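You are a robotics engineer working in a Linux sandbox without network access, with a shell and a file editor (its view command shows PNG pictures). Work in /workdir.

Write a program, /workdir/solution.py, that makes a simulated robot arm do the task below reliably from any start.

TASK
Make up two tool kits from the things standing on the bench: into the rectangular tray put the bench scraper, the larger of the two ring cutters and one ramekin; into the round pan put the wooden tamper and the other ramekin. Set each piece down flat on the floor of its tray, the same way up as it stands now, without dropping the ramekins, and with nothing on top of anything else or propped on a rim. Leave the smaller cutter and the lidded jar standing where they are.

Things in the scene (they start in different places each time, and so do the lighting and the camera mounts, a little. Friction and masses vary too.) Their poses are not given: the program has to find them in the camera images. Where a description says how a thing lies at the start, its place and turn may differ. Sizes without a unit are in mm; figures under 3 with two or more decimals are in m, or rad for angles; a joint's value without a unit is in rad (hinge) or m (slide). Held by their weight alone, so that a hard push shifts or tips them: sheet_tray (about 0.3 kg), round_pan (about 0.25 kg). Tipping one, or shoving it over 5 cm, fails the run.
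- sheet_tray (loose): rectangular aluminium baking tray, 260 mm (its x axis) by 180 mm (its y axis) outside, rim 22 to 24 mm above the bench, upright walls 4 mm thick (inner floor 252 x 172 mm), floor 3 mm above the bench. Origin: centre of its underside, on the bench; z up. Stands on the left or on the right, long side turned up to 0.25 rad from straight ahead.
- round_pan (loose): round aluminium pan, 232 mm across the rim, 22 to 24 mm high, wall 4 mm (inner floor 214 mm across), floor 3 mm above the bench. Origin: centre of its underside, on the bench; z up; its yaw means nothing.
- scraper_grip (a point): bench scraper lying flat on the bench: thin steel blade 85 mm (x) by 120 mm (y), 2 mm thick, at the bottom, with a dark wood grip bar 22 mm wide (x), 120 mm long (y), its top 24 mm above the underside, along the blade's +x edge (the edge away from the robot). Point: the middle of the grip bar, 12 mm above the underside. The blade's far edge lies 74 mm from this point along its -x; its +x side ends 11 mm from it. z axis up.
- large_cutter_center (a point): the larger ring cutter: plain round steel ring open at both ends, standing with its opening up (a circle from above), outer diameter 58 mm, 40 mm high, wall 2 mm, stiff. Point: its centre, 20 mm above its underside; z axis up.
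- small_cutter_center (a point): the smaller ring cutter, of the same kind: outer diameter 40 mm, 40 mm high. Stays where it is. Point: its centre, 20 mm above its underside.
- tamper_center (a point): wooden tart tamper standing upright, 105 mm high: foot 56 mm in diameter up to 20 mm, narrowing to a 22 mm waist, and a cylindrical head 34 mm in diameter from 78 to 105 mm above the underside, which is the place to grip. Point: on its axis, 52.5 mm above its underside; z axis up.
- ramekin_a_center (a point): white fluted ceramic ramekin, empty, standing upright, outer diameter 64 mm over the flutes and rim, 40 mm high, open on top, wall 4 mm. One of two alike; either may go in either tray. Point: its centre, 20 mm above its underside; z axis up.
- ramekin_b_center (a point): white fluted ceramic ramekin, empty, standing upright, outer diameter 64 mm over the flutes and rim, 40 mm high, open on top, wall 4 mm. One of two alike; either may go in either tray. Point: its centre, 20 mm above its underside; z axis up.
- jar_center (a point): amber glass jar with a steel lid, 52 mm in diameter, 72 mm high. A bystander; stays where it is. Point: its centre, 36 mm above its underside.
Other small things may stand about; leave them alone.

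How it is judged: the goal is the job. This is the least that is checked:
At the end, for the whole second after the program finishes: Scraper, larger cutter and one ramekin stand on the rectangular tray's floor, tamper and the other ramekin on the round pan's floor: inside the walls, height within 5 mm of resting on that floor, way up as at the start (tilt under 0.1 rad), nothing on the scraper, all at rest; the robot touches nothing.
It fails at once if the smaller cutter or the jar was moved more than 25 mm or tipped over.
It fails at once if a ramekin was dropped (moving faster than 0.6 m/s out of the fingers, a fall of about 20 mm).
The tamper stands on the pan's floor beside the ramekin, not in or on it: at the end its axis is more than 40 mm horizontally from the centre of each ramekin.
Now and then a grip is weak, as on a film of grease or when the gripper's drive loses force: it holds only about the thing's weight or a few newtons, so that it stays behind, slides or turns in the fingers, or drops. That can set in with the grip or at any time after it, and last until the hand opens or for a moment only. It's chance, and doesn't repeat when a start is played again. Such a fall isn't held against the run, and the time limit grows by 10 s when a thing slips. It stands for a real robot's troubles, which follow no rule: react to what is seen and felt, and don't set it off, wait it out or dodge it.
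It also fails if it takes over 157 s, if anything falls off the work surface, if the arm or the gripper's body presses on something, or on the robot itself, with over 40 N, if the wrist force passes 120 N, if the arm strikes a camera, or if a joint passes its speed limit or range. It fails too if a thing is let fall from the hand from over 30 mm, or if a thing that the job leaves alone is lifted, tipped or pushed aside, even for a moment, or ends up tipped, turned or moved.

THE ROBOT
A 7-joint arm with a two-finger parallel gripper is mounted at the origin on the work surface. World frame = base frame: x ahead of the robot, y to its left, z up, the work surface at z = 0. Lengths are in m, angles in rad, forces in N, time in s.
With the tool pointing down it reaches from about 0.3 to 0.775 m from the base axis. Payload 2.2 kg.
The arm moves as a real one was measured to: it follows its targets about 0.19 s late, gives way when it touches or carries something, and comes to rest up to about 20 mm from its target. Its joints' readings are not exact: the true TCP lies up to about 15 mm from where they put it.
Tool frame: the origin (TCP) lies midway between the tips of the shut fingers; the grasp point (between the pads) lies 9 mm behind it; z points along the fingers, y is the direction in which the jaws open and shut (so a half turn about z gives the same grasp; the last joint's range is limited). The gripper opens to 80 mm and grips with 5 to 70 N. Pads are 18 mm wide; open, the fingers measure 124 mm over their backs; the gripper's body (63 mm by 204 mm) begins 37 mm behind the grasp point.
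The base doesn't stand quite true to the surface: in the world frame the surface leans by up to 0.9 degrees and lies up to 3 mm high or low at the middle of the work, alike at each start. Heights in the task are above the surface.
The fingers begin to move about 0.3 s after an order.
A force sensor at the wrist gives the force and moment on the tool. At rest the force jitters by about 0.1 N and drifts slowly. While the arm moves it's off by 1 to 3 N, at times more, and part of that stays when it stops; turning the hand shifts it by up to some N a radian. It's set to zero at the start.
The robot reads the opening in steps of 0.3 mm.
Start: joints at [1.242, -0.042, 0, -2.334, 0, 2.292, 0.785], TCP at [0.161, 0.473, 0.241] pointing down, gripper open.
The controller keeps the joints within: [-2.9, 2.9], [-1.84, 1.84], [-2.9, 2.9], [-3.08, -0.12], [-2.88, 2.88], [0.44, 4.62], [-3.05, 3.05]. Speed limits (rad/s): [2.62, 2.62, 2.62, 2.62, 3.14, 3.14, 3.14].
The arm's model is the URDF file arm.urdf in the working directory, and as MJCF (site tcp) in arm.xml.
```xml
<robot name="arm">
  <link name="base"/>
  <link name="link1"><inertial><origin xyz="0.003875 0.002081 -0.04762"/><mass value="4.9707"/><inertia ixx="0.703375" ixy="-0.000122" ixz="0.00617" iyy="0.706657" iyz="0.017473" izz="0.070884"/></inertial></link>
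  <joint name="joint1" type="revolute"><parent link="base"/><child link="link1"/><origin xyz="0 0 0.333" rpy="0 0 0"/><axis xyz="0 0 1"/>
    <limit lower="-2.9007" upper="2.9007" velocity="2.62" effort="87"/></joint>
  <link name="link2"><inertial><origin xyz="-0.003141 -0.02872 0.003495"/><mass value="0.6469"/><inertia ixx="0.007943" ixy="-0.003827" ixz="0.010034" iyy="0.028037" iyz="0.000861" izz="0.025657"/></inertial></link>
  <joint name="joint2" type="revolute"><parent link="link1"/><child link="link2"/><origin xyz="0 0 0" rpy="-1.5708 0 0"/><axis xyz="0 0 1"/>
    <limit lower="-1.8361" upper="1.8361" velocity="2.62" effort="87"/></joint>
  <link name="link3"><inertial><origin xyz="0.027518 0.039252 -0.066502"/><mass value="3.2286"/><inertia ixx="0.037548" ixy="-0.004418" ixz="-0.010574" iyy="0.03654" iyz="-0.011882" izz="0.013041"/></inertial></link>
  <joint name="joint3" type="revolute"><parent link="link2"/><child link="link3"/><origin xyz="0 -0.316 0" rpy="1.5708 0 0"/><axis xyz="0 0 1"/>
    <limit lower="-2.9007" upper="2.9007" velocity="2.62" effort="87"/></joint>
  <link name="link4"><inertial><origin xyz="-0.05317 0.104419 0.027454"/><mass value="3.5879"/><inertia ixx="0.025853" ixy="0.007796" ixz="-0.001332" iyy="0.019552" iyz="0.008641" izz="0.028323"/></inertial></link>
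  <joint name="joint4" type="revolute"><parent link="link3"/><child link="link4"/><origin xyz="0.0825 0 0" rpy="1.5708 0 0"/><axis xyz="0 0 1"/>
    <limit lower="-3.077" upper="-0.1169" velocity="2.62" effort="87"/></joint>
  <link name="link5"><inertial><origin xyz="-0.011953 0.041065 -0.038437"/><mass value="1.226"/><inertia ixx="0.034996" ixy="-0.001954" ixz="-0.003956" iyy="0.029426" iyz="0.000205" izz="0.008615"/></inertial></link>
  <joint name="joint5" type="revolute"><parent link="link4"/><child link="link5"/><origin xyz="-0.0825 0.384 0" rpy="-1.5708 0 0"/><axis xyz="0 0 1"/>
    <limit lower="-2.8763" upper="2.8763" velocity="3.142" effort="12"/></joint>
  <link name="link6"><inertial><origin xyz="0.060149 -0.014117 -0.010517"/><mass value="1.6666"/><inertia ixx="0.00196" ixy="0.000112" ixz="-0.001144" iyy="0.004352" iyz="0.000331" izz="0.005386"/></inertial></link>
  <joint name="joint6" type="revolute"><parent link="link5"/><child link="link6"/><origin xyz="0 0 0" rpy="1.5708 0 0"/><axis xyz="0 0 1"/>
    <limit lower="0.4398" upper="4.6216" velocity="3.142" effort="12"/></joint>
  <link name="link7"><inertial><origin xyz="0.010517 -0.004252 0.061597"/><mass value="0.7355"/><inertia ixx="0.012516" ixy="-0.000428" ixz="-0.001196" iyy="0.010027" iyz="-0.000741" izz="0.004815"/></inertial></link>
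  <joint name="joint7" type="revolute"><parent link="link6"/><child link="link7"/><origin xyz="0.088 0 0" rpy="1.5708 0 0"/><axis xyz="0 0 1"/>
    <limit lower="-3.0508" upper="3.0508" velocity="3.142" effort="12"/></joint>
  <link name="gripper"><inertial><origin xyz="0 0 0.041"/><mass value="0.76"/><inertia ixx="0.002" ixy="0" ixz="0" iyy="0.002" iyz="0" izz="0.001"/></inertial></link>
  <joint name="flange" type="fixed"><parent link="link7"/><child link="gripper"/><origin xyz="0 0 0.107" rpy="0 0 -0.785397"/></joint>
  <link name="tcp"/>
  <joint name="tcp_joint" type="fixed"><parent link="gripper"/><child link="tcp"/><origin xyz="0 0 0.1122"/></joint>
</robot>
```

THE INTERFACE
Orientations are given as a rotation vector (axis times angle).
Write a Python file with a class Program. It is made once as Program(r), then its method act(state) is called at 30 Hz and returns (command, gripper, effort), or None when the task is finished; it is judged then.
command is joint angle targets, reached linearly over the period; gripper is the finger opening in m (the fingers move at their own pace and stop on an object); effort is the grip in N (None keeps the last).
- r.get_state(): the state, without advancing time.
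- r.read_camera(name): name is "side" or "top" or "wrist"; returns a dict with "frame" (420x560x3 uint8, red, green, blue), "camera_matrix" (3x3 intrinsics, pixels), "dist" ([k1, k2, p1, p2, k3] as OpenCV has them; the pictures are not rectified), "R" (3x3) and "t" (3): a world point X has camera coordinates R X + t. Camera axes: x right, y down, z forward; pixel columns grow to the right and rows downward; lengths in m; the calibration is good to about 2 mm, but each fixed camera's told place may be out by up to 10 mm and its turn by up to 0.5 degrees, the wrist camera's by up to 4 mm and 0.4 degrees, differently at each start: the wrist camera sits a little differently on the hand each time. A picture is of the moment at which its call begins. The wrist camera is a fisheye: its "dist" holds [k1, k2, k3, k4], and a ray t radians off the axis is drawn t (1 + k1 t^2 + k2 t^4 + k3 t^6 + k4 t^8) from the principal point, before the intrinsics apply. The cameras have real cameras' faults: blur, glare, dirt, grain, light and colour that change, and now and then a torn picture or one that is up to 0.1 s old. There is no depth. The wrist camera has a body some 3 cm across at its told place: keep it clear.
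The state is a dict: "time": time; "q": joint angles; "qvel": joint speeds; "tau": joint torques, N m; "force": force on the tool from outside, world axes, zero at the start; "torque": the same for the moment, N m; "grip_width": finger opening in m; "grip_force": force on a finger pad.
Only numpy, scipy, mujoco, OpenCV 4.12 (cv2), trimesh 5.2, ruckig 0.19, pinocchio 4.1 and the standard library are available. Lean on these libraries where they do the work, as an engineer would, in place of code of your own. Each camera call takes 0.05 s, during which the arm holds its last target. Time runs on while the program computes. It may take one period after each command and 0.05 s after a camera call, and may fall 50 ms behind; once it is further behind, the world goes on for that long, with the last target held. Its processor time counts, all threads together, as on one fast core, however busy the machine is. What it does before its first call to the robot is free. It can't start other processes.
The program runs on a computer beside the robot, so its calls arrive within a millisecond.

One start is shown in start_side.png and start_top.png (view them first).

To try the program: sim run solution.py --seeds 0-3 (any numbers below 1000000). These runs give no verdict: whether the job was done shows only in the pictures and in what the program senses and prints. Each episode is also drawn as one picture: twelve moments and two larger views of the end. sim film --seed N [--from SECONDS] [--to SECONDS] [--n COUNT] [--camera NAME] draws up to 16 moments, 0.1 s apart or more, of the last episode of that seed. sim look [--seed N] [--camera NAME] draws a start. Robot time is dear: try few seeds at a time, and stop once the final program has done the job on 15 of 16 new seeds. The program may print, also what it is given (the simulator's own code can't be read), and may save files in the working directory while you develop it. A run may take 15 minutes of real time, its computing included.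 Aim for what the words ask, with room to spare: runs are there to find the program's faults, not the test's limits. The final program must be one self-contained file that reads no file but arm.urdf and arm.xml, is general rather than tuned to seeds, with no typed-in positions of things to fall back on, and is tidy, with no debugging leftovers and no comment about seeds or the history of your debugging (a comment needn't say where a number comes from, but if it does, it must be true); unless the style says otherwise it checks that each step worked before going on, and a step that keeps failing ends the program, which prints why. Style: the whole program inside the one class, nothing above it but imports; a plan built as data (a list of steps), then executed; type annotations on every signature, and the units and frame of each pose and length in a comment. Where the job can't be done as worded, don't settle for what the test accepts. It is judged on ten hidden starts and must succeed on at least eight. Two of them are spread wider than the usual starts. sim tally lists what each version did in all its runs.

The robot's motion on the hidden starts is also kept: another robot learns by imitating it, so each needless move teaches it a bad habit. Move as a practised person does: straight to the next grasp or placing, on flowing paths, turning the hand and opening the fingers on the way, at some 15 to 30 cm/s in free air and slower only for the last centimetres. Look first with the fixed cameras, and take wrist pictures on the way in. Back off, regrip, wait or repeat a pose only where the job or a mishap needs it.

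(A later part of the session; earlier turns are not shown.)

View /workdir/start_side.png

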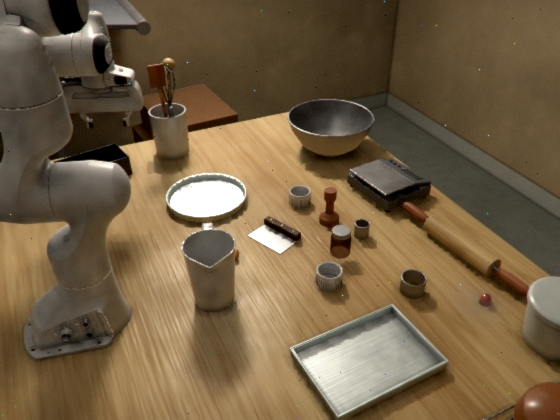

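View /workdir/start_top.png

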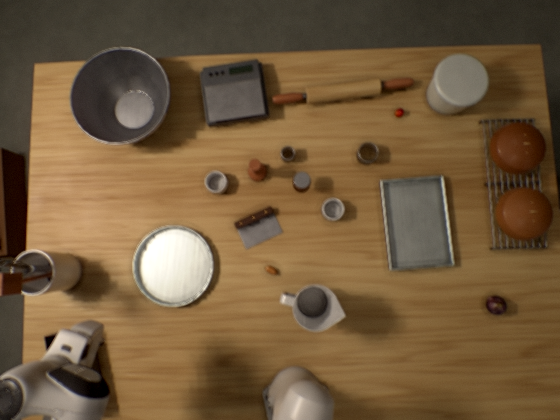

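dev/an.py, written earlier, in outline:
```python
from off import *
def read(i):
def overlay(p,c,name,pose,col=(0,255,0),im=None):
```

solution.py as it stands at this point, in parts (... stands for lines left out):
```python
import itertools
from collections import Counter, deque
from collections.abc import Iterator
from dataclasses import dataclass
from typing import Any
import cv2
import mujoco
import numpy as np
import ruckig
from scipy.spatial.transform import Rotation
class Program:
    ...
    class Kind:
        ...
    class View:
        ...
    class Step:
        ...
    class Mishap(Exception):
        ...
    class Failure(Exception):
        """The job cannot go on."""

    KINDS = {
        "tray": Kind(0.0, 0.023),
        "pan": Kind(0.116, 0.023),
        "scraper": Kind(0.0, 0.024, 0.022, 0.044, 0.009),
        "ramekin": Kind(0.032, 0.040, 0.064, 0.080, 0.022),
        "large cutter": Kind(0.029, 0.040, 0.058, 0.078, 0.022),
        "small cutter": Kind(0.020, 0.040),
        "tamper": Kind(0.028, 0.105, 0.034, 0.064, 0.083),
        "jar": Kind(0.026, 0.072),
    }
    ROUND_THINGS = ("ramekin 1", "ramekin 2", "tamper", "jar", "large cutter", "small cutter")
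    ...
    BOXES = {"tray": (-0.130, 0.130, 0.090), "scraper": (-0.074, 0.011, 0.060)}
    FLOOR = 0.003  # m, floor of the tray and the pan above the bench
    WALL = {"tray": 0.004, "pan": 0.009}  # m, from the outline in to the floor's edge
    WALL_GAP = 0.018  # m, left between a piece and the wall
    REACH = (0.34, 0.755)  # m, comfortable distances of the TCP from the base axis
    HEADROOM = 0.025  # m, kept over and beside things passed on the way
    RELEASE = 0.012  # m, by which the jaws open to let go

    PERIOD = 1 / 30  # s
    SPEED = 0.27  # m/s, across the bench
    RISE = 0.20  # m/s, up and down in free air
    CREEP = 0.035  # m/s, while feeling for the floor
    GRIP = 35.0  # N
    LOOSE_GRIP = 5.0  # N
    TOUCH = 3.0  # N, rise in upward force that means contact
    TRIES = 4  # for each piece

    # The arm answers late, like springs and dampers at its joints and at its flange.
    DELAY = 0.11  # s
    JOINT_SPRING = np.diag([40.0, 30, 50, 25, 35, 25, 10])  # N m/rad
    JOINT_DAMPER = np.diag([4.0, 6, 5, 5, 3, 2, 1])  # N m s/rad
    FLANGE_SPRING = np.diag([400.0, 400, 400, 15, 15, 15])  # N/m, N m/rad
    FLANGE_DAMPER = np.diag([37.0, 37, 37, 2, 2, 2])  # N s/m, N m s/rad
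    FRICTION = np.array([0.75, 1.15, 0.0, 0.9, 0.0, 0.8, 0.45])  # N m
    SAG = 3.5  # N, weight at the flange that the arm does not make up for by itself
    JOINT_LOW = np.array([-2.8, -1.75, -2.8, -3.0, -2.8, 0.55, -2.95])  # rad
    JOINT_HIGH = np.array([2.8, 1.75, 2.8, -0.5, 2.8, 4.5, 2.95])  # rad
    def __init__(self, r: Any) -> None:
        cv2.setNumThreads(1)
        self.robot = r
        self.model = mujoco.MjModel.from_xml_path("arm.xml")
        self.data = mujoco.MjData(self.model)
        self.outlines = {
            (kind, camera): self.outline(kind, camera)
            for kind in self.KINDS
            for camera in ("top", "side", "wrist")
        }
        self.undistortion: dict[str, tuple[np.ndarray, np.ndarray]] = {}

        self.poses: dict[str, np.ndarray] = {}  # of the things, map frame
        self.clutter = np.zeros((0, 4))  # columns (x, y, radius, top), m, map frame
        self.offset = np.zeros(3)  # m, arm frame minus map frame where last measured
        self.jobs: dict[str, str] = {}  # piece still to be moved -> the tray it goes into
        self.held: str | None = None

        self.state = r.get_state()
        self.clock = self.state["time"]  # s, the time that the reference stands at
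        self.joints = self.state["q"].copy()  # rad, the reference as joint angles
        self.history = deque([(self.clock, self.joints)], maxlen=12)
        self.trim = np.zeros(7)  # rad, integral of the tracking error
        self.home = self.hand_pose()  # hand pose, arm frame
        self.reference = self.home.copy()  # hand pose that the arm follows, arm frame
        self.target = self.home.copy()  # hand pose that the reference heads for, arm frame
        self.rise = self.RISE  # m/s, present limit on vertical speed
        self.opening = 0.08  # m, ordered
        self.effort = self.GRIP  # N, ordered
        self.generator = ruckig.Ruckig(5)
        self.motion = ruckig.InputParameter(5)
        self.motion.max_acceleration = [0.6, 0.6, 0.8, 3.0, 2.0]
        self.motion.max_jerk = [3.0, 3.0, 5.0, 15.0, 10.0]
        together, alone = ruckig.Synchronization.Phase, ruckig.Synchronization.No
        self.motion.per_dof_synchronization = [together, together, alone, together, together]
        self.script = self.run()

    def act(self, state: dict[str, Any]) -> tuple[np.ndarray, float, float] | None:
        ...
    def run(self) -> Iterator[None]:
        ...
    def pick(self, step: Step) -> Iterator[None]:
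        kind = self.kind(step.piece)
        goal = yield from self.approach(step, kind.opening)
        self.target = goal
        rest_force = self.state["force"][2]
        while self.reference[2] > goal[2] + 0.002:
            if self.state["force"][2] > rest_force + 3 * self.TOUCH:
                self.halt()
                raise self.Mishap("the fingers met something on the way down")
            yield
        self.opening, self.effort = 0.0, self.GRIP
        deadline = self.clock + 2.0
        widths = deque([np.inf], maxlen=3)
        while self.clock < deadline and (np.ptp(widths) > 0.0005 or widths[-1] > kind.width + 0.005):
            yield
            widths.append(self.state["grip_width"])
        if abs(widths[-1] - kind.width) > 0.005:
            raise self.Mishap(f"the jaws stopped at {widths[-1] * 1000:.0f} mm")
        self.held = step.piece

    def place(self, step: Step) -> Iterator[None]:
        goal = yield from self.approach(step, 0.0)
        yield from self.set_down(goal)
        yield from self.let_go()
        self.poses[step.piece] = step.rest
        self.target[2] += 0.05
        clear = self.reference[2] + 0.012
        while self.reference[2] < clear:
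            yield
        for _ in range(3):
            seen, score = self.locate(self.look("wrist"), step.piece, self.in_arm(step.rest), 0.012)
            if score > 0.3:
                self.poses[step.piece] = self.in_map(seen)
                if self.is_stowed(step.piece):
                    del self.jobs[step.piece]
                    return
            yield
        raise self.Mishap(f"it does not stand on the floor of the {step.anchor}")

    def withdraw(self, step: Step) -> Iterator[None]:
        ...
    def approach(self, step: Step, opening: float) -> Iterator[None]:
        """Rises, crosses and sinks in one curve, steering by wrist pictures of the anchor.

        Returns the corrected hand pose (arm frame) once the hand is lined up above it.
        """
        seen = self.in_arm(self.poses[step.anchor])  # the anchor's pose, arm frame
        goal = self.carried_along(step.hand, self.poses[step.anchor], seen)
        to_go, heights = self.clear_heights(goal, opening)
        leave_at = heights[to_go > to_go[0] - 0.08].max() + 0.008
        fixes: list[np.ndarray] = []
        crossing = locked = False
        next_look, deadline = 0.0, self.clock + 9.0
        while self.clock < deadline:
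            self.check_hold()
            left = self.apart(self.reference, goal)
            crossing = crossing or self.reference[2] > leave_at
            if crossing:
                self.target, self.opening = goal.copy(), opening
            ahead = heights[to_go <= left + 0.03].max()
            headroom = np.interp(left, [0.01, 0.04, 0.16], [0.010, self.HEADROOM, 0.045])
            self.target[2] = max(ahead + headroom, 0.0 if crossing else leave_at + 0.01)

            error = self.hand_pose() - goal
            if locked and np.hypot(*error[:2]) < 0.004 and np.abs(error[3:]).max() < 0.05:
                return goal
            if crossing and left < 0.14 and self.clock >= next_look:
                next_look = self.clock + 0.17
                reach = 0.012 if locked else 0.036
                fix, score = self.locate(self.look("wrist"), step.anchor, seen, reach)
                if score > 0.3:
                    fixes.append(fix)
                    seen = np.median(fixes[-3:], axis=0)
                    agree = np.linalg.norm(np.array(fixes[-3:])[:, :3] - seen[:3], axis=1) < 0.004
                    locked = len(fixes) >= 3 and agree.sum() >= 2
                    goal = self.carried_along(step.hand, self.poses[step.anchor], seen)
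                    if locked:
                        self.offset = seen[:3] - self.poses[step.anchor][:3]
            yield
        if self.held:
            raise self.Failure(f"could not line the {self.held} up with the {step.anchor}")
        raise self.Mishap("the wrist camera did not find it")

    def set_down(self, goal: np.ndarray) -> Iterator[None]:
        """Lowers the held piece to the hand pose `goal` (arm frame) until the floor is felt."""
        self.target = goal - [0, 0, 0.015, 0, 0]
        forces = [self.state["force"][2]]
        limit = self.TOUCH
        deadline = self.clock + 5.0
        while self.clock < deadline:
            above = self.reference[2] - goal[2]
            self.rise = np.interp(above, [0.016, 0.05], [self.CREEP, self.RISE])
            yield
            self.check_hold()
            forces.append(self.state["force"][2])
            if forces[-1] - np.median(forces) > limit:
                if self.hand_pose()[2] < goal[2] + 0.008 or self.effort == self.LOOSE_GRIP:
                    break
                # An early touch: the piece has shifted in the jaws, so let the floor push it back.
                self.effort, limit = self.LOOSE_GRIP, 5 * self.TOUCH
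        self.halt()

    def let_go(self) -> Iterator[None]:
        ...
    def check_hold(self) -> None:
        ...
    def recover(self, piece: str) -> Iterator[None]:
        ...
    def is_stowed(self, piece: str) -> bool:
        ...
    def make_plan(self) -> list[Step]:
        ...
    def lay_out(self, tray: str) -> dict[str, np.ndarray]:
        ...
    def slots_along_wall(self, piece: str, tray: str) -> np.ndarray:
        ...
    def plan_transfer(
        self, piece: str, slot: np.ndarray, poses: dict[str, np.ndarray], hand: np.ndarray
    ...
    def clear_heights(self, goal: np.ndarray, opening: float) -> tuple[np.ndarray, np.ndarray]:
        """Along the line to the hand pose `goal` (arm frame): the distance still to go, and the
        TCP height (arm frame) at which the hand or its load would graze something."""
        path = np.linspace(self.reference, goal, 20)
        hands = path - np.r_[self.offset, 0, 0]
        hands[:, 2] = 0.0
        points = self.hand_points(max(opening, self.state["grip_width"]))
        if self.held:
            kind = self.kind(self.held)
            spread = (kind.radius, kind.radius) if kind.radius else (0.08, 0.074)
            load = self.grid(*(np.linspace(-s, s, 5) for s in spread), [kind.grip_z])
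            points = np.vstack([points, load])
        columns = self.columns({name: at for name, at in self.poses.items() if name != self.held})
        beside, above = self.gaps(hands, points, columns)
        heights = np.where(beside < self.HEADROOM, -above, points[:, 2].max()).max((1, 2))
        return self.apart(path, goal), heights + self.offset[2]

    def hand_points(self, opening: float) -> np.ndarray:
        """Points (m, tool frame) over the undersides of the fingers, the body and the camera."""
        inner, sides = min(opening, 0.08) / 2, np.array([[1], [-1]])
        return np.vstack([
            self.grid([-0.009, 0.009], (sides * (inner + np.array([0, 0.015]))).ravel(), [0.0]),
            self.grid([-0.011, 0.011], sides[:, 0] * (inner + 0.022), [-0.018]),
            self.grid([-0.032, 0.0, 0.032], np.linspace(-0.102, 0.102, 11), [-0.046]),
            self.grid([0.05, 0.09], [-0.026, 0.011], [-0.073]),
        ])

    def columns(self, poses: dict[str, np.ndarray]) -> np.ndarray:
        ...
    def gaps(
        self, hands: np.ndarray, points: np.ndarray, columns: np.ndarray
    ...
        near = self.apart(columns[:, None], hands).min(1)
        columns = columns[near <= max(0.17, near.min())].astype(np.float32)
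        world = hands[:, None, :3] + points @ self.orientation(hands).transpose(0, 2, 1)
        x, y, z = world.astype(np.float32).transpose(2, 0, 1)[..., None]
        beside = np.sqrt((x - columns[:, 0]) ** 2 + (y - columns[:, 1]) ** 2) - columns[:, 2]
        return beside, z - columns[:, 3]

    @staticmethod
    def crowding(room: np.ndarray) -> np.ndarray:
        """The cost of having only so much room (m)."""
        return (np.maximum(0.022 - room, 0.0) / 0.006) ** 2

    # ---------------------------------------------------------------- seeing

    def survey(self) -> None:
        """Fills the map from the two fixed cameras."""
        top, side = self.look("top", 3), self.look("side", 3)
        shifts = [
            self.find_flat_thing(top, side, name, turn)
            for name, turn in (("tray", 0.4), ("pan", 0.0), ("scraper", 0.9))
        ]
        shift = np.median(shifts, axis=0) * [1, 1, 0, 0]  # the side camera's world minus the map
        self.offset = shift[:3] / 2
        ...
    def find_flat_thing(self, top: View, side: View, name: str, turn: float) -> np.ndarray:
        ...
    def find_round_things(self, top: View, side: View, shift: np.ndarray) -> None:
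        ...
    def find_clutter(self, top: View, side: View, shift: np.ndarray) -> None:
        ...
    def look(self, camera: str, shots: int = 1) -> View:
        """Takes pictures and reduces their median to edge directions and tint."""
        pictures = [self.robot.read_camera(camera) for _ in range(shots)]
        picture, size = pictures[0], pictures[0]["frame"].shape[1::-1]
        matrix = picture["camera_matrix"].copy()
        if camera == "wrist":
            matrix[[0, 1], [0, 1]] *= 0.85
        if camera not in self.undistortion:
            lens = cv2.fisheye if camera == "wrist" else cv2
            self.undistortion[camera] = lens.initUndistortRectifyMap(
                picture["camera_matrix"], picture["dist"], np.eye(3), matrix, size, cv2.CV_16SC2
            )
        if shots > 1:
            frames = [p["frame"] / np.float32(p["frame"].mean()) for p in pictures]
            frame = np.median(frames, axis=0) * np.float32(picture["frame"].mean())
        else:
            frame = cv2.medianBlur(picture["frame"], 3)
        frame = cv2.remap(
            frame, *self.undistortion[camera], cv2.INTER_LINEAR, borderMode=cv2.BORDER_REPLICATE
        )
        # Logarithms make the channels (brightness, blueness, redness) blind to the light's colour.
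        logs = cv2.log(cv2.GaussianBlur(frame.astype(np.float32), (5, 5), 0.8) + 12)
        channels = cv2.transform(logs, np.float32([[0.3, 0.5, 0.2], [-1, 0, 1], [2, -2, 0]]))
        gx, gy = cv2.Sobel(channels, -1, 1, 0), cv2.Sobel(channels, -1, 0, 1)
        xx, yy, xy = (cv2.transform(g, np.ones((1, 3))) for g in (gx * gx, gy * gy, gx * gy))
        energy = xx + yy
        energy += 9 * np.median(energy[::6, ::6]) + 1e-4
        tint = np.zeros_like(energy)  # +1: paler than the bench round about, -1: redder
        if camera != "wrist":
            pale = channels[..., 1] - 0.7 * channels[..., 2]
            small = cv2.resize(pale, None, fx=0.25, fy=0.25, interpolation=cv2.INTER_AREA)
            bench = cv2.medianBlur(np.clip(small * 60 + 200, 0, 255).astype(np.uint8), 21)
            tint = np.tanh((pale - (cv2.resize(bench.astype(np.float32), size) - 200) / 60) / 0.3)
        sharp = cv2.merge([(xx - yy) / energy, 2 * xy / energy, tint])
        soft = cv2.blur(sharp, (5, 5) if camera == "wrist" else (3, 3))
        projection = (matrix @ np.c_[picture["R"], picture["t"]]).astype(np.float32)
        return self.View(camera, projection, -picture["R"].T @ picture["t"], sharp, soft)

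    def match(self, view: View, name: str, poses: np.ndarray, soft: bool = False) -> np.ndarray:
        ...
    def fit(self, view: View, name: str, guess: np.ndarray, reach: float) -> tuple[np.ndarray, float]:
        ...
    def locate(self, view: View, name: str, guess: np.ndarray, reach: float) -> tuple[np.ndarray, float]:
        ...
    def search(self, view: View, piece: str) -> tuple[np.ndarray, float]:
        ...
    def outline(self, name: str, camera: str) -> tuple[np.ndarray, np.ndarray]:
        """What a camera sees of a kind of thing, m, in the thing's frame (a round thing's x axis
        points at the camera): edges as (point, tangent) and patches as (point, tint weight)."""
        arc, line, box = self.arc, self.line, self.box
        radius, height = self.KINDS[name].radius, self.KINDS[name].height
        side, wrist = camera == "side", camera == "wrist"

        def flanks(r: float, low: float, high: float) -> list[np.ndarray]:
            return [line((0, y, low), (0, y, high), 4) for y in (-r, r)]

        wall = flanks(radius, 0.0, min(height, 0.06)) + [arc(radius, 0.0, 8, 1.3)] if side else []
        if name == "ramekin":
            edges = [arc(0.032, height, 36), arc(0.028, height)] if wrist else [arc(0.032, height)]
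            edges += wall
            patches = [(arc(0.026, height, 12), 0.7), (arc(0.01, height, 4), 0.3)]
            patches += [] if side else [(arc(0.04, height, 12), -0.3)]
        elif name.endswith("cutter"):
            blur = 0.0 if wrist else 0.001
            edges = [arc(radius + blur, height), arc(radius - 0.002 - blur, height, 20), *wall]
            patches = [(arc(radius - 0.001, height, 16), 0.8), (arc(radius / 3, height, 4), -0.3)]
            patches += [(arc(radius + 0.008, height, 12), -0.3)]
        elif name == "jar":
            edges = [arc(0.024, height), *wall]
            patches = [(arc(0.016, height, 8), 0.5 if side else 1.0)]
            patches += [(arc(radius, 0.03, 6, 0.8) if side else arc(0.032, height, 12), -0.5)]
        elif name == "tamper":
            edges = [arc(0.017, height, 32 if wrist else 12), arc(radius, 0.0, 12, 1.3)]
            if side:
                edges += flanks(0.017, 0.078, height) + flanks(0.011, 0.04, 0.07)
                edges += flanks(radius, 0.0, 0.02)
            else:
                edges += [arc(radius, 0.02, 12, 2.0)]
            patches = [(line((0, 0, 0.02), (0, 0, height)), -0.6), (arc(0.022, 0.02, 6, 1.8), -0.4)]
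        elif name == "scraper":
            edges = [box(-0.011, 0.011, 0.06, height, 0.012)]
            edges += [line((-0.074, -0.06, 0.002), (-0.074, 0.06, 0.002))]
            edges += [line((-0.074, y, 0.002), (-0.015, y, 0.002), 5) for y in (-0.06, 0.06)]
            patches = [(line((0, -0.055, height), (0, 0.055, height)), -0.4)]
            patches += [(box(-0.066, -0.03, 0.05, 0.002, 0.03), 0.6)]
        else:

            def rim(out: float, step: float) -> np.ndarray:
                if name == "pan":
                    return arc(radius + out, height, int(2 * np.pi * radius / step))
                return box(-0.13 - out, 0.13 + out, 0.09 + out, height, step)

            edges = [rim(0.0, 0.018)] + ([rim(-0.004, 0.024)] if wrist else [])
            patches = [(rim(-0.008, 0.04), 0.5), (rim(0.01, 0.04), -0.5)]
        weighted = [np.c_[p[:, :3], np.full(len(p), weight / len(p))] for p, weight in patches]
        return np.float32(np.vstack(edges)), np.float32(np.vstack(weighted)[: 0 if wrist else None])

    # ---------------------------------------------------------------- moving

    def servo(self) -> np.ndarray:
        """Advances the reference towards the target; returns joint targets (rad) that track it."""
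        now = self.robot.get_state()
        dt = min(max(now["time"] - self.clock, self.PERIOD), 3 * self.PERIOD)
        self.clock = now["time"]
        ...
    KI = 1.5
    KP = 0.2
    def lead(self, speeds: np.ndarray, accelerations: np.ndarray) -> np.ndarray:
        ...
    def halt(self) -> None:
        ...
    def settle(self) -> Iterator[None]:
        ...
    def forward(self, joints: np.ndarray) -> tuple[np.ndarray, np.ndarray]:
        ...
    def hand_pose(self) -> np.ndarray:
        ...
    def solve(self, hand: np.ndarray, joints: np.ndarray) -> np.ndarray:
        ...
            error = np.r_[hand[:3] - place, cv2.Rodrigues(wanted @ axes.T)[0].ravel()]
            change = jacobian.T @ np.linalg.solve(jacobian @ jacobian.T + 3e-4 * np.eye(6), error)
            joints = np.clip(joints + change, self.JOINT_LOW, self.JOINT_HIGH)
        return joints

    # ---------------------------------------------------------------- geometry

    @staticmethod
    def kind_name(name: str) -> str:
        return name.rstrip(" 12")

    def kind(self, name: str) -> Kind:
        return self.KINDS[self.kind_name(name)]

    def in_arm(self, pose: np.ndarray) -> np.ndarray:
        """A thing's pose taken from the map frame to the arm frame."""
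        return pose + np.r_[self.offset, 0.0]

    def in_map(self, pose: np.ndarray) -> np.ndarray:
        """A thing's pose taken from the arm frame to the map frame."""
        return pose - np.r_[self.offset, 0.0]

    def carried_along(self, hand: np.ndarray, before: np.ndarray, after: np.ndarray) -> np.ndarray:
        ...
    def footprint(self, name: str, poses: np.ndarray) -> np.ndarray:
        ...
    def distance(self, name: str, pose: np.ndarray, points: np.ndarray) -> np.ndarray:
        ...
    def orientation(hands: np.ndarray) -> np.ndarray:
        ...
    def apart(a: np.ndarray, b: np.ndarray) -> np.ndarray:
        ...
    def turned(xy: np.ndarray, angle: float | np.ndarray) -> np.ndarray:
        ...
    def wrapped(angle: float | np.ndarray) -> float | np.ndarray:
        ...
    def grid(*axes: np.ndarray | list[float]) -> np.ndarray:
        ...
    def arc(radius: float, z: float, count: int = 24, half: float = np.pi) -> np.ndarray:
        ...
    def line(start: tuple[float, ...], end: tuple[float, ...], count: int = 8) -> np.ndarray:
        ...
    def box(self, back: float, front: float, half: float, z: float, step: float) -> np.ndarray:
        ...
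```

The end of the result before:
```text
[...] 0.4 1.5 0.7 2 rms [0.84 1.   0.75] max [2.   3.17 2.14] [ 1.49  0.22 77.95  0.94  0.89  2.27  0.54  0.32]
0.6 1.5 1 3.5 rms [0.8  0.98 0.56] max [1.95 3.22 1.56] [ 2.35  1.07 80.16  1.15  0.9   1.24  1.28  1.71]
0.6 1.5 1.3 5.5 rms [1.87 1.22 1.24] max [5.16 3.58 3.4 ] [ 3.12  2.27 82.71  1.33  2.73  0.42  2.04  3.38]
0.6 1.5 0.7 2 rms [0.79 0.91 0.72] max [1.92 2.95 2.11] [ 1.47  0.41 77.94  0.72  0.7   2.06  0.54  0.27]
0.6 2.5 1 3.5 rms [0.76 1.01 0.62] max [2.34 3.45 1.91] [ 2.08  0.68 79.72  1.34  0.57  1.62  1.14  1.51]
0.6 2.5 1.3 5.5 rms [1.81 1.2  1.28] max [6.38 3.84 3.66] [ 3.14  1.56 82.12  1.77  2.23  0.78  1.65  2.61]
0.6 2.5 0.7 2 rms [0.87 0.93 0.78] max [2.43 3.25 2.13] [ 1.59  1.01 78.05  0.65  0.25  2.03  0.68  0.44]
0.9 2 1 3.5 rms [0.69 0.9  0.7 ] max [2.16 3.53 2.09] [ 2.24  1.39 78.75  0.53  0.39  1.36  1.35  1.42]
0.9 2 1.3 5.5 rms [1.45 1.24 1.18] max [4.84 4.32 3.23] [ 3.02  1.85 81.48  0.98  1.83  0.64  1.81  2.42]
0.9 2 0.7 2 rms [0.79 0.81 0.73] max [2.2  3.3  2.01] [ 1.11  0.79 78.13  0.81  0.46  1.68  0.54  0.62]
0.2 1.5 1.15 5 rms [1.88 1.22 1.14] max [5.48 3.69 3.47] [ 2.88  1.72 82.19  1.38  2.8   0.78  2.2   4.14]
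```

```bash
cd /workdir; python3 - <<'E'
s=open('solution.py').read()
def R(a,b):
    global s
    assert s.count(a)==1,(a,s.count(a));s=s.replace(a,b)
R("    KI = 1.5\n    KP = 0.2\n\n","");R("self.KI","1.5");R("self.KP","0.5")
R('Kind(0.032, 0.040, 0.064,','Kind(0.032, 0.040, 0.062,')
R("CREEP = 0.035","CREEP = 0.03 ")
R("[0.016, 0.05], [self.CREEP","[0.018, 0.06], [self.CREEP")
R("deque([np.inf], maxlen=3)","deque([kind.opening], maxlen=3)")
a=s.index("        seen = self.in_arm(self.poses[step.anchor])");b=s.index("        if self.held:\n            raise self.Failure(f\"could not line")
s=s[:a]+'''        mapped = self.poses[step.anchor]
        self.offset = self.offsets.get(step.anchor, self.offset)
        expected = seen = self.in_arm(mapped)  # the anchor's pose, arm frame
        goal = self.carried_along(step.hand, mapped, seen)
        to_go, grazing = self.clear_heights(goal, opening)
        leave_at = grazing[to_go > to_go[-1] - 0.08].max() + 0.006
        profile = self.arch(to_go, grazing)
        fixes: list[np.ndarray] = []
        crossing = locked = False
        next_look, deadline = 0.0, self.clock + 9.0
        while self.clock < deadline:
            self.check_hold()
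            left = self.apart(self.reference, goal)
            crossing = crossing or self.reference[2] > leave_at
            if crossing:
                self.target, self.opening = goal.copy(), opening
            self.target[2] = np.interp(left, to_go, profile) + max(seen[2] - expected[2], 0.0)
            if not crossing:
                self.target[2] = max(self.target[2], leave_at + 0.01)
            if self.held:
                self.rise = self.landing_speed(goal) if left < 0.03 else self.RISE

            if crossing and left < 0.13 and self.clock >= next_look:
                next_look = self.clock + 0.17
                guess, reach = (seen, 0.012) if self.agree(fixes) else (expected, 0.036)
                fix, score = self.locate(self.look("wrist"), step.anchor, guess, reach)
                if score > self.SURE:
                    fixes.append(fix)
                    close = self.agree(fixes)
                    seen = np.mean(fixes[-2:], 0) if close else np.median([seen, *fixes[-2:]], 0)
                    goal = self.carried_along(step.hand, mapped, seen)
                    locked = close and left < 0.025
            error = self.hand_pose() - goal
            if locked and np.hypot(*error[:2]) < 0.004 and np.abs(error[3:]).max() < 0.05:
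                self.offset = self.offsets[step.anchor] = seen[:3] - mapped[:3]
                return goal
            yield
'''+s[b:]
R("    def set_down(",'''    @staticmethod
    def agree(fixes: list[np.ndarray]) -> bool:
        """Whether the last two sightings (poses, arm frame) bear each other out."""
        return len(fixes) > 1 and (np.abs(fixes[-1] - fixes[-2]) < [0.004, 0.004, 0.005, 0.05]).all()

    def landing_speed(self, goal: np.ndarray) -> float:
        """The speed (m/s) at which to sink towards the hand pose `goal` (arm frame) with a load."""
        return np.interp(self.reference[2] - goal[2], [0.018, 0.06], [self.CREEP, self.RISE])

    def set_down(''')
R('''            above = self.reference[2] - goal[2]
            self.rise = np.interp(above, [0.018, 0.06], [self.CREEP, self.RISE])
''','''            self.rise = self.landing_speed(goal)
''')
R("path = np.linspace(self.reference, goal, 20)","path = np.linspace(goal, self.reference, 24)")
R('''Along the line to the hand pose `goal` (arm frame): the distance still to go, and the
        TCP height (arm frame) at which the hand or its load would graze something."""''','''Along the line from the hand pose `goal` (arm frame) back to the hand: the distance (m)
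        to go, and the TCP height (m, arm frame) at which hand or load would graze something."""''')
R("    def hand_points(",'''    def arch(self, to_go: np.ndarray, grazing: np.ndarray) -> np.ndarray:
        """TCP heights (m, arm frame) to aim for at each distance to go: up early, then a glide."""
        headroom = np.interp(to_go, [0.0, 0.03, 0.15], [0.010, self.HEADROOM, 0.035])
        heights = np.maximum.accumulate(grazing + headroom)
        if self.reference[2] > heights[-1]:
            heights = np.maximum(heights, np.linspace(heights[0], self.reference[2], len(heights)))
        return (heights - 0.6 * np.maximum(to_go - to_go[:, None], 0.0)).max(1)

    def hand_points(''')
R("        self.jobs: dict","        self.offsets: dict[str, np.ndarray] = {}  # the same, as measured at each thing\n        self.jobs: dict")
R("    TRIES = 4","    SURE = 0.35  # least score of an outline's fit in a wrist picture\n    TRIES = 4")
s=s.replace("score > 0.3:","score > self.SURE:")
R('''        tint = np.zeros_like(energy)  # +1: paler than the bench round about, -1: redder
        if camera != "wrist":
            pale = channels[..., 1] - 0.7 * channels[..., 2]
''','''        # Tint is +1 where a pixel is paler than what is round about it, -1 where it is redder.
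        pale = channels[..., 1] - 0.7 * channels[..., 2]
        if camera == "wrist":
            tint = np.tanh((pale - cv2.blur(pale, (25, 25))) / 0.12)
        else:
''')
R('''            edges = [rim(0.0, 0.018)] + ([rim(-0.004, 0.024)] if wrist else [])
            patches = [(rim(-0.008, 0.04), 0.5), (rim(0.01, 0.04), -0.5)]
''','''            edges = [rim(0.0, 0.018)]
            patches = [(rim(-0.008, 0.04), 0.5), (rim(0.01, 0.04), -0.5)]
            if wrist:
                floor = rim(-self.WALL[name], 0.035) - [0, 0, height - self.FLOOR, 0, 0, 0]
                edges += [rim(-0.004, 0.035), floor]
                patches = [(rim(-0.002, 0.025), 0.8), (rim(0.002, 0.025), -0.8)]
''')
R('''            patches += [] if side else [(arc(0.04, height, 12), -0.3)]
''','''            patches += [] if side else [(arc(0.04, height, 12), -0.3)]
            if wrist:
                patches = [(arc(0.030, height, 16), 0.4), (arc(0.034, height, 16), -0.4)]
''')
R('''            patches += [(arc(radius + 0.008, height, 12), -0.3)]
''','''            patches += [(arc(radius + 0.008, height, 12), -0.3)]
            if wrist:
                patches = [(arc(radius - 0.001, height, 16), 0.4)]
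                patches += [(arc(radius + 0.002, height, 16), -0.4)]
''')
R('''(arc(0.022, 0.02, 6, 1.8), -0.4)]
''','''(arc(0.022, 0.02, 6, 1.8), -0.4)]
            if wrist:
                patches = [(arc(0.015, height, 16), -0.3), (arc(0.019, height, 16), 0.3)]
''')
R("np.float32(np.vstack(weighted)[: 0 if wrist else None])","np.float32(np.vstack(weighted))")
R('''            patches += [(box(-0.066, -0.03, 0.05, 0.002, 0.03), 0.6)]
''','''            patches += [(box(-0.066, -0.03, 0.05, 0.002, 0.03), 0.6)]
            if wrist:
                patches = [(box(-0.072, -0.02, 0.058, 0.002, 0.03), 0.3)]
                patches += [(box(-0.076, 0.0, 0.062, 0.002, 0.03), -0.3)]
''')
open('solution.py','w').write(s)
E
cat > dev/refit.py <<'E'
from an import *
L=read(sys.argv[1]);p=Program(Fake(load(0)))
pr={}
for l in L:
    if l[0]=='pic': pic=l
    if l[0]=='plan': poses=l[1]
    if l[0]=='fix' and float(sys.argv[2])<l[6]<float(sys.argv[3]):
        p.robot.d={'wrist':[pic[3]]};t=time.process_time();v=p.look('wrist');t1=time.process_time()
        g=poses[l[1]] if l[3]>.02 or p.apart(l[2],poses[l[1]])<.04 else l[2]
        r=p.locate(v,l[1],g,.036);print('%.2f'%l[6],l[1],(r[0]*1000).round(1),'%.2f'%r[1],'old',(l[4][0]*1000).round(1),'%.0f %.0f ms'%((t1-t)*1e3,(time.process_time()-t1)*1e3))
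E
cd dev; OMP_NUM_THREADS=1 python3 refit.py 0 0 16.5
```

```text
3.48 tamper [ 670.9 -233.5   -1.5    0. ] 0.25 old [ 670.8 -233.4   -1.2    0. ] 46 12 ms
3.67 tamper [ 667.6 -234.4   -2.7    0. ] 0.38 old [ 667.7 -234.1   -2.4    0. ] 23 12 ms
3.85 tamper [ 666.  -232.     0.3    0. ] 0.53 old [ 665.6 -231.6    0.6    0. ] 18 10 ms
4.03 tamper [ 668.7 -239.    -3.     0. ] 0.57 old [ 668.5 -238.9   -3.3    0. ] 19 10 ms
4.22 tamper [ 662.7 -231.3   -0.9    0. ] 0.60 old [ 662.6 -231.4   -1.2    0. ] 18 10 ms
4.40 tamper [ 662.6 -231.     0.     0. ] 0.67 old [ 663.2 -230.6    0.9    0. ] 18 11 ms
4.58 tamper [ 661.8 -231.2    0.     0. ] 0.67 old [ 661.9 -230.9    0.3    0. ] 18 12 ms
4.77 tamper [ 661.8 -231.5   -0.6    0. ] 0.64 old [ 662.  -231.4   -0.5    0. ] 17 10 ms
8.08 pan [554.  324.2   3.6   0. ] 0.43 old [551.5 324.4  -0.9   0. ] 17 14 ms
8.27 pan [554.4 326.    4.2   0. ] 0.55 old [554.5 326.2   4.8   0. ] 18 14 ms
8.45 pan [556.2 330.2   4.8   0. ] 0.54 old [556.3 330.4   4.7   0. ] 19 15 ms
8.63 pan [562.7 326.4 -22.2   0. ] 0.45 old [558.3 331.9   5.3   0. ] 19 15 ms
8.82 pan [559.5 334.2   5.7   0. ] 0.44 old [554.6 334.    2.4   0. ] 19 13 ms
9.00 pan [567.8 324.3 -15.6   0. ] 0.40 old [554.7 333.3   3.8   0. ] 19 14 ms
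9.18 pan [554.9 333.    3.3   0. ] 0.51 old [554.9 333.    3.8   0. ] 18 14 ms
10.50 tamper [606.7 305.5   5.    0. ] 0.73 old [606.7 305.5   5.    0. ] 18 11 ms
11.22 ramekin 2 [587.2  96.9   6.9   0. ] 0.69 old [587.1  96.9   6.8   0. ] 18 10 ms
11.40 ramekin 2 [585.4  96.2   6.9   0. ] 0.65 old [585.3  96.    6.8   0. ] 19 10 ms
11.58 ramekin 2 [580.1  94.   -1.8   0. ] 0.73 old [580.1  93.9  -1.6   0. ] 18 10 ms
11.77 ramekin 2 [579.2  96.   -0.9   0. ] 0.66 old [579.2  95.9  -1.4   0. ] 18 10 ms
14.12 pan [545.7 329.9   2.4   0. ] 0.26 old [550.  335.7  -5.6   0. ] 17 15 ms
14.30 pan [547.9 330.   -7.5   0. ] 0.29 old [547.  330.2 -17.9   0. ] 20 15 ms
14.48 pan [560.1 327.2 -17.4   0. ] 0.32 old [559.9 327.1 -18.2   0. ] 19 16 ms
14.67 pan [563.6 326.9 -11.4   0. ] 0.30 old [551.5 328.3 -20.    0. ] 18 16 ms
14.85 pan [568.8 327.3   0.    0. ] 0.25 old [555.6 327.2 -21.8   0. ] 18 17 ms
15.03 pan [570.2 328.5   0.    0. ] 0.26 old [547.  331.6 -28.7   0. ] 18 14 ms
15.22 pan [577.4 329.7   0.9   0. ] 0.23 old [555.3 333.4 -28.4   0. ] 19 16 ms
15.40 pan [541.  344.8 -11.1   0. ] 0.21 old [555.  328.7 -24.8   0. ] 19 17 ms
15.58 pan [560.5 330.5 -21.    0. ] 0.25 old [555.7 331.1 -19.1   0. ] 19 17 ms
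15.77 pan [560.7 331.2 -20.4   0. ] 0.27 old [555.7 329.  -20.6   0. ] 18 16 ms
15.95 pan [570.5 327.3  -6.    0. ] 0.23 old [555.7 326.  -23.3   0. ] 18 19 ms
16.13 pan [562.4 333.1 -21.3   0. ] 0.24 old [549.9 328.4 -30.2   0. ] 17 16 ms
16.32 pan [568.4 325.1  -4.8   0. ] 0.25 old [549.6 327.9 -31.1   0. ] 19 17 ms
Traceback (most recent call last):
  File "<stdin>", line 5, in <module>
  File "<stdin>", line 4, in R
AssertionError: ('self.KI', 6)
```

```bash
cd /workdir; cat > dev/ed.py <<'E'
s=open('/workdir/solution.py').read()
def R(a,b):
    global s
    if s.count(a)!=1: print('!!!! NOT APPLIED',s.count(a),a[:90]);return
    s=s.replace(a,b)
def B(a,b,new):
    global s
    i=s.index(a);j=s.index(b,i);s=s[:i]+new+s[j:]
def W(): open('/workdir/solution.py','w').write(s)
E
cd dev; python3 - <<'E'
from ed import *
R("    KI = 1.5\n    KP = 0.2\n\n","");R("self.KI *","1.5 *");R("self.KP","0.5")
R('Kind(0.032, 0.040, 0.064,','Kind(0.032, 0.040, 0.062,')
R("CREEP = 0.035","CREEP = 0.03")
R("deque([np.inf], maxlen=3)","deque([kind.opening], maxlen=3)")
B("        seen = self.in_arm(self.poses[step.anchor])","        if self.held:\n            raise self.Failure(f\"could not line",'''        mapped = self.poses[step.anchor]
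        self.offset = self.offsets.get(step.anchor, self.offset)
        expected = seen = self.in_arm(mapped)  # the anchor's pose, arm frame
        goal = self.carried_along(step.hand, mapped, seen)
        to_go, grazing = self.clear_heights(goal, opening)
        leave_at = grazing[to_go > to_go[-1] - 0.08].max() + 0.006
        profile = self.arch(to_go, grazing)
        fixes: list[np.ndarray] = []
        crossing = locked = False
        next_look, deadline = 0.0, self.clock + 9.0
        while self.clock < deadline:
            self.check_hold()
            left = self.apart(self.reference, goal)
            crossing = crossing or self.reference[2] > leave_at
            if crossing:
                self.target, self.opening = goal.copy(), opening
            self.target[2] = np.interp(left, to_go, profile) + max(seen[2] - expected[2], 0.0)
            if not crossing:
                self.target[2] = max(self.target[2], leave_at + 0.01)
            if self.held:
                self.rise = self.landing_speed(goal) if left < 0.03 else self.RISE

            if crossing and left < 0.13 and self.clock >= next_look:
                next_look = self.clock + 0.17
                guess, reach = (seen, 0.012) if self.agree(fixes) else (expected, 0.036)
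                fix, score = self.locate(self.look("wrist"), step.anchor, guess, reach)
                if score > self.SURE:
                    fixes.append(fix)
                    close = self.agree(fixes)
                    seen = np.mean(fixes[-2:], 0) if close else np.median([seen, *fixes[-2:]], 0)
                    goal = self.carried_along(step.hand, mapped, seen)
                    locked = close and left < 0.025
            error = self.hand_pose() - goal
            if locked and np.hypot(*error[:2]) < 0.004 and np.abs(error[3:]).max() < 0.05:
                self.offset = self.offsets[step.anchor] = seen[:3] - mapped[:3]
                return goal
            yield
''')
R("    def set_down(",'''    @staticmethod
    def agree(fixes: list[np.ndarray]) -> bool:
        """Whether the last two sightings (poses, arm frame) bear each other out."""
        return len(fixes) > 1 and (np.abs(fixes[-1] - fixes[-2]) < [0.004, 0.004, 0.005, 0.05]).all()

    def landing_speed(self, goal: np.ndarray) -> float:
        """The speed (m/s) at which to sink towards the hand pose `goal` (arm frame) with a load."""
        return np.interp(self.reference[2] - goal[2], [0.018, 0.06], [self.CREEP, self.RISE])

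    def set_down(''')
R('''            above = self.reference[2] - goal[2]
            self.rise = np.interp(above, [0.016, 0.05], [self.CREEP, self.RISE])
''','''            self.rise = self.landing_speed(goal)
''')
R("path = np.linspace(self.reference, goal, 20)","path = np.linspace(goal, self.reference, 24)")
R('''Along the line to the hand pose `goal` (arm frame): the distance still to go, and the
        TCP height (arm frame) at which the hand or its load would graze something."""''','''Along the line from the hand pose `goal` (arm frame) back to the hand: the distance (m)
        to go, and the TCP height (m, arm frame) at which hand or load would graze something."""''')
R("    def hand_points(",'''    def arch(self, to_go: np.ndarray, grazing: np.ndarray) -> np.ndarray:
        """TCP heights (m, arm frame) to aim for at each distance to go: up early, then a glide."""
        headroom = np.interp(to_go, [0.0, 0.03, 0.15], [0.010, self.HEADROOM, 0.035])
        heights = np.maximum.accumulate(grazing + headroom)
        if self.reference[2] > heights[-1]:
            heights = np.maximum(heights, np.linspace(heights[0], self.reference[2], len(heights)))
        return (heights[:, None] - 0.6 * np.maximum(to_go[:, None] - to_go, 0.0)).max(0).clip(heights)

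    def hand_points(''')
R("        self.jobs: dict","        self.offsets: dict[str, np.ndarray] = {}  # the same, as measured at each thing\n        self.jobs: dict")
R("    TRIES = 4","    SURE = 0.35  # least score of an outline's fit in a wrist picture\n    TRIES = 4")
import ed;ed.s=ed.s.replace("score > 0.3:","score > self.SURE:")
R('''        return (heights[:, None] - 0.6 * np.maximum(to_go[:, None] - to_go, 0.0)).max(0).clip(heights)
''','''        return 0.6 * to_go + np.maximum.accumulate((heights - 0.6 * to_go)[::-1])[::-1]
''')
R('''        tint = np.zeros_like(energy)  # +1: paler than the bench round about, -1: redder
        if camera != "wrist":
            pale = channels[..., 1] - 0.7 * channels[..., 2]
''','''        # Tint is +1 where a pixel is paler than what is round about it, -1 where it is redder.
        pale = channels[..., 1] - 0.7 * channels[..., 2]
        if camera == "wrist":
            tint = np.tanh((pale - cv2.blur(pale, (25, 25))) / 0.12)
        else:
''')
R('''            edges = [rim(0.0, 0.018)] + ([rim(-0.004, 0.024)] if wrist else [])
            patches = [(rim(-0.008, 0.04), 0.5), (rim(0.01, 0.04), -0.5)]
''','''            edges = [rim(0.0, 0.018)]
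            patches = [(rim(-0.008, 0.04), 0.5), (rim(0.01, 0.04), -0.5)]
            if wrist:
                floor = rim(-self.WALL[name], 0.035) - [0, 0, height - self.FLOOR, 0, 0, 0]
                edges += [rim(-0.004, 0.035), floor]
                patches = [(rim(-0.002, 0.025), 0.8), (rim(0.002, 0.025), -0.8)]
''')
R('''            patches += [] if side else [(arc(0.04, height, 12), -0.3)]
''','''            patches += [] if side else [(arc(0.04, height, 12), -0.3)]
            if wrist:
                patches = [(arc(0.030, height, 16), 0.4), (arc(0.034, height, 16), -0.4)]
''')
R('''            patches += [(arc(radius + 0.008, height, 12), -0.3)]
''','''            patches += [(arc(radius + 0.008, height, 12), -0.3)]
            if wrist:
                patches = [(arc(radius - 0.001, height, 16), 0.4)]
                patches += [(arc(radius + 0.002, height, 16), -0.4)]
''')
R('''(arc(0.022, 0.02, 6, 1.8), -0.4)]
''','''(arc(0.022, 0.02, 6, 1.8), -0.4)]
            if wrist:
                patches = [(arc(0.015, height, 16), -0.3), (arc(0.019, height, 16), 0.3)]
''')
R("np.float32(np.vstack(weighted)[: 0 if wrist else None])","np.float32(np.vstack(weighted))")
R('''            patches += [(box(-0.066, -0.03, 0.05, 0.002, 0.03), 0.6)]
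''','''            patches += [(box(-0.066, -0.03, 0.05, 0.002, 0.03), 0.6)]
            if wrist:
                patches = [(box(-0.072, -0.02, 0.058, 0.002, 0.03), 0.3)]
                patches += [(box(-0.076, 0.0, 0.062, 0.002, 0.03), -0.3)]
''')
W()
E
OMP_NUM_THREADS=1 python3 refit.py 0 0 16.5
```

```text
3.48 tamper [ 670.9 -233.5   -1.5    0. ] 0.25 old [ 670.8 -233.4   -1.2    0. ] 48 16 ms
3.67 tamper [ 667.5 -234.6   -3.     0. ] 0.39 old [ 667.7 -234.1   -2.4    0. ] 24 16 ms
3.85 tamper [ 666.1 -232.2    0.6    0. ] 0.62 old [ 665.6 -231.6    0.6    0. ] 20 13 ms
4.03 tamper [ 669.  -239.    -2.1    0. ] 0.73 old [ 668.5 -238.9   -3.3    0. ] 22 13 ms
4.22 tamper [ 662.7 -231.2   -0.9    0. ] 0.77 old [ 662.6 -231.4   -1.2    0. ] 21 14 ms
4.40 tamper [ 662.6 -230.9    0.     0. ] 0.86 old [ 663.2 -230.6    0.9    0. ] 22 13 ms
4.58 tamper [ 661.8 -231.2    0.     0. ] 0.82 old [ 661.9 -230.9    0.3    0. ] 24 14 ms
4.77 tamper [ 661.8 -231.5   -0.9    0. ] 0.83 old [ 662.  -231.4   -0.5    0. ] 22 12 ms
8.08 pan [553.4 325.2   0.    0. ] 0.75 old [551.5 324.4  -0.9   0. ] 22 24 ms
8.27 pan [555.2 326.8   4.2   0. ] 0.95 old [554.5 326.2   4.8   0. ] 24 23 ms
8.45 pan [555.5 331.    4.8   0. ] 0.81 old [556.3 330.4   4.7   0. ] 21 21 ms
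8.63 pan [556.  331.5   4.8   0. ] 0.89 old [558.3 331.9   5.3   0. ] 22 21 ms
8.82 pan [555.4 332.7   3.6   0. ] 0.96 old [554.6 334.    2.4   0. ] 21 21 ms
9.00 pan [554.9 332.3   3.9   0. ] 0.97 old [554.7 333.3   3.8   0. ] 21 21 ms
9.18 pan [555.8 331.7   4.8   0. ] 0.98 old [554.9 333.    3.8   0. ] 21 23 ms
10.50 tamper [606.6 305.2   4.7   0. ] 0.92 old [606.7 305.5   5.    0. ] 23 14 ms
11.22 ramekin 2 [586.2  95.3   4.8   0. ] 0.91 old [587.1  96.9   6.8   0. ] 21 13 ms
11.40 ramekin 2 [584.6  95.4   5.1   0. ] 0.91 old [585.3  96.    6.8   0. ] 22 14 ms
11.58 ramekin 2 [580.9  94.2   0.    0. ] 1.00 old [580.1  93.9  -1.6   0. ] 22 15 ms
11.77 ramekin 2 [579.8  96.    0.    0. ] 0.99 old [579.2  95.9  -1.4   0. ] 23 14 ms
14.12 pan [547.9 331.3   0.9   0. ] 0.39 old [550.  335.7  -5.6   0. ] 21 27 ms
14.30 pan [551.  332.6   3.9   0. ] 0.40 old [547.  330.2 -17.9   0. ] 22 25 ms
14.48 pan [551.3 332.    3.6   0. ] 0.47 old [559.9 327.1 -18.2   0. ] 21 25 ms
14.67 pan [566.  326.  -13.8   0. ] 0.34 old [551.5 328.3 -20.    0. ] 21 26 ms
14.85 pan [546.5 344.4  -8.7   0. ] 0.35 old [555.6 327.2 -21.8   0. ] 22 26 ms
15.03 pan [542.4 343.7 -12.    0. ] 0.35 old [547.  331.6 -28.7   0. ] 21 26 ms
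15.22 pan [538.3 342.  -12.    0. ] 0.31 old [555.3 333.4 -28.4   0. ] 23 25 ms
15.40 pan [542.4 344.4 -10.5   0. ] 0.37 old [555.  328.7 -24.8   0. ] 20 26 ms
15.58 pan [543.8 344.2  -9.9   0. ] 0.37 old [555.7 331.1 -19.1   0. ] 21 26 ms
15.77 pan [539.7 342.3 -11.1   0. ] 0.34 old [555.7 329.  -20.6   0. ] 21 26 ms
15.95 pan [541.2 344.2 -12.    0. ] 0.37 old [555.7 326.  -23.3   0. ] 21 28 ms
16.13 pan [541.  343.7 -12.    0. ] 0.36 old [549.9 328.4 -30.2   0. ] 22 27 ms
16.32 pan [540.8 343.5 -12.    0. ] 0.36 old [549.6 327.9 -31.1   0. ] 21 27 ms
```

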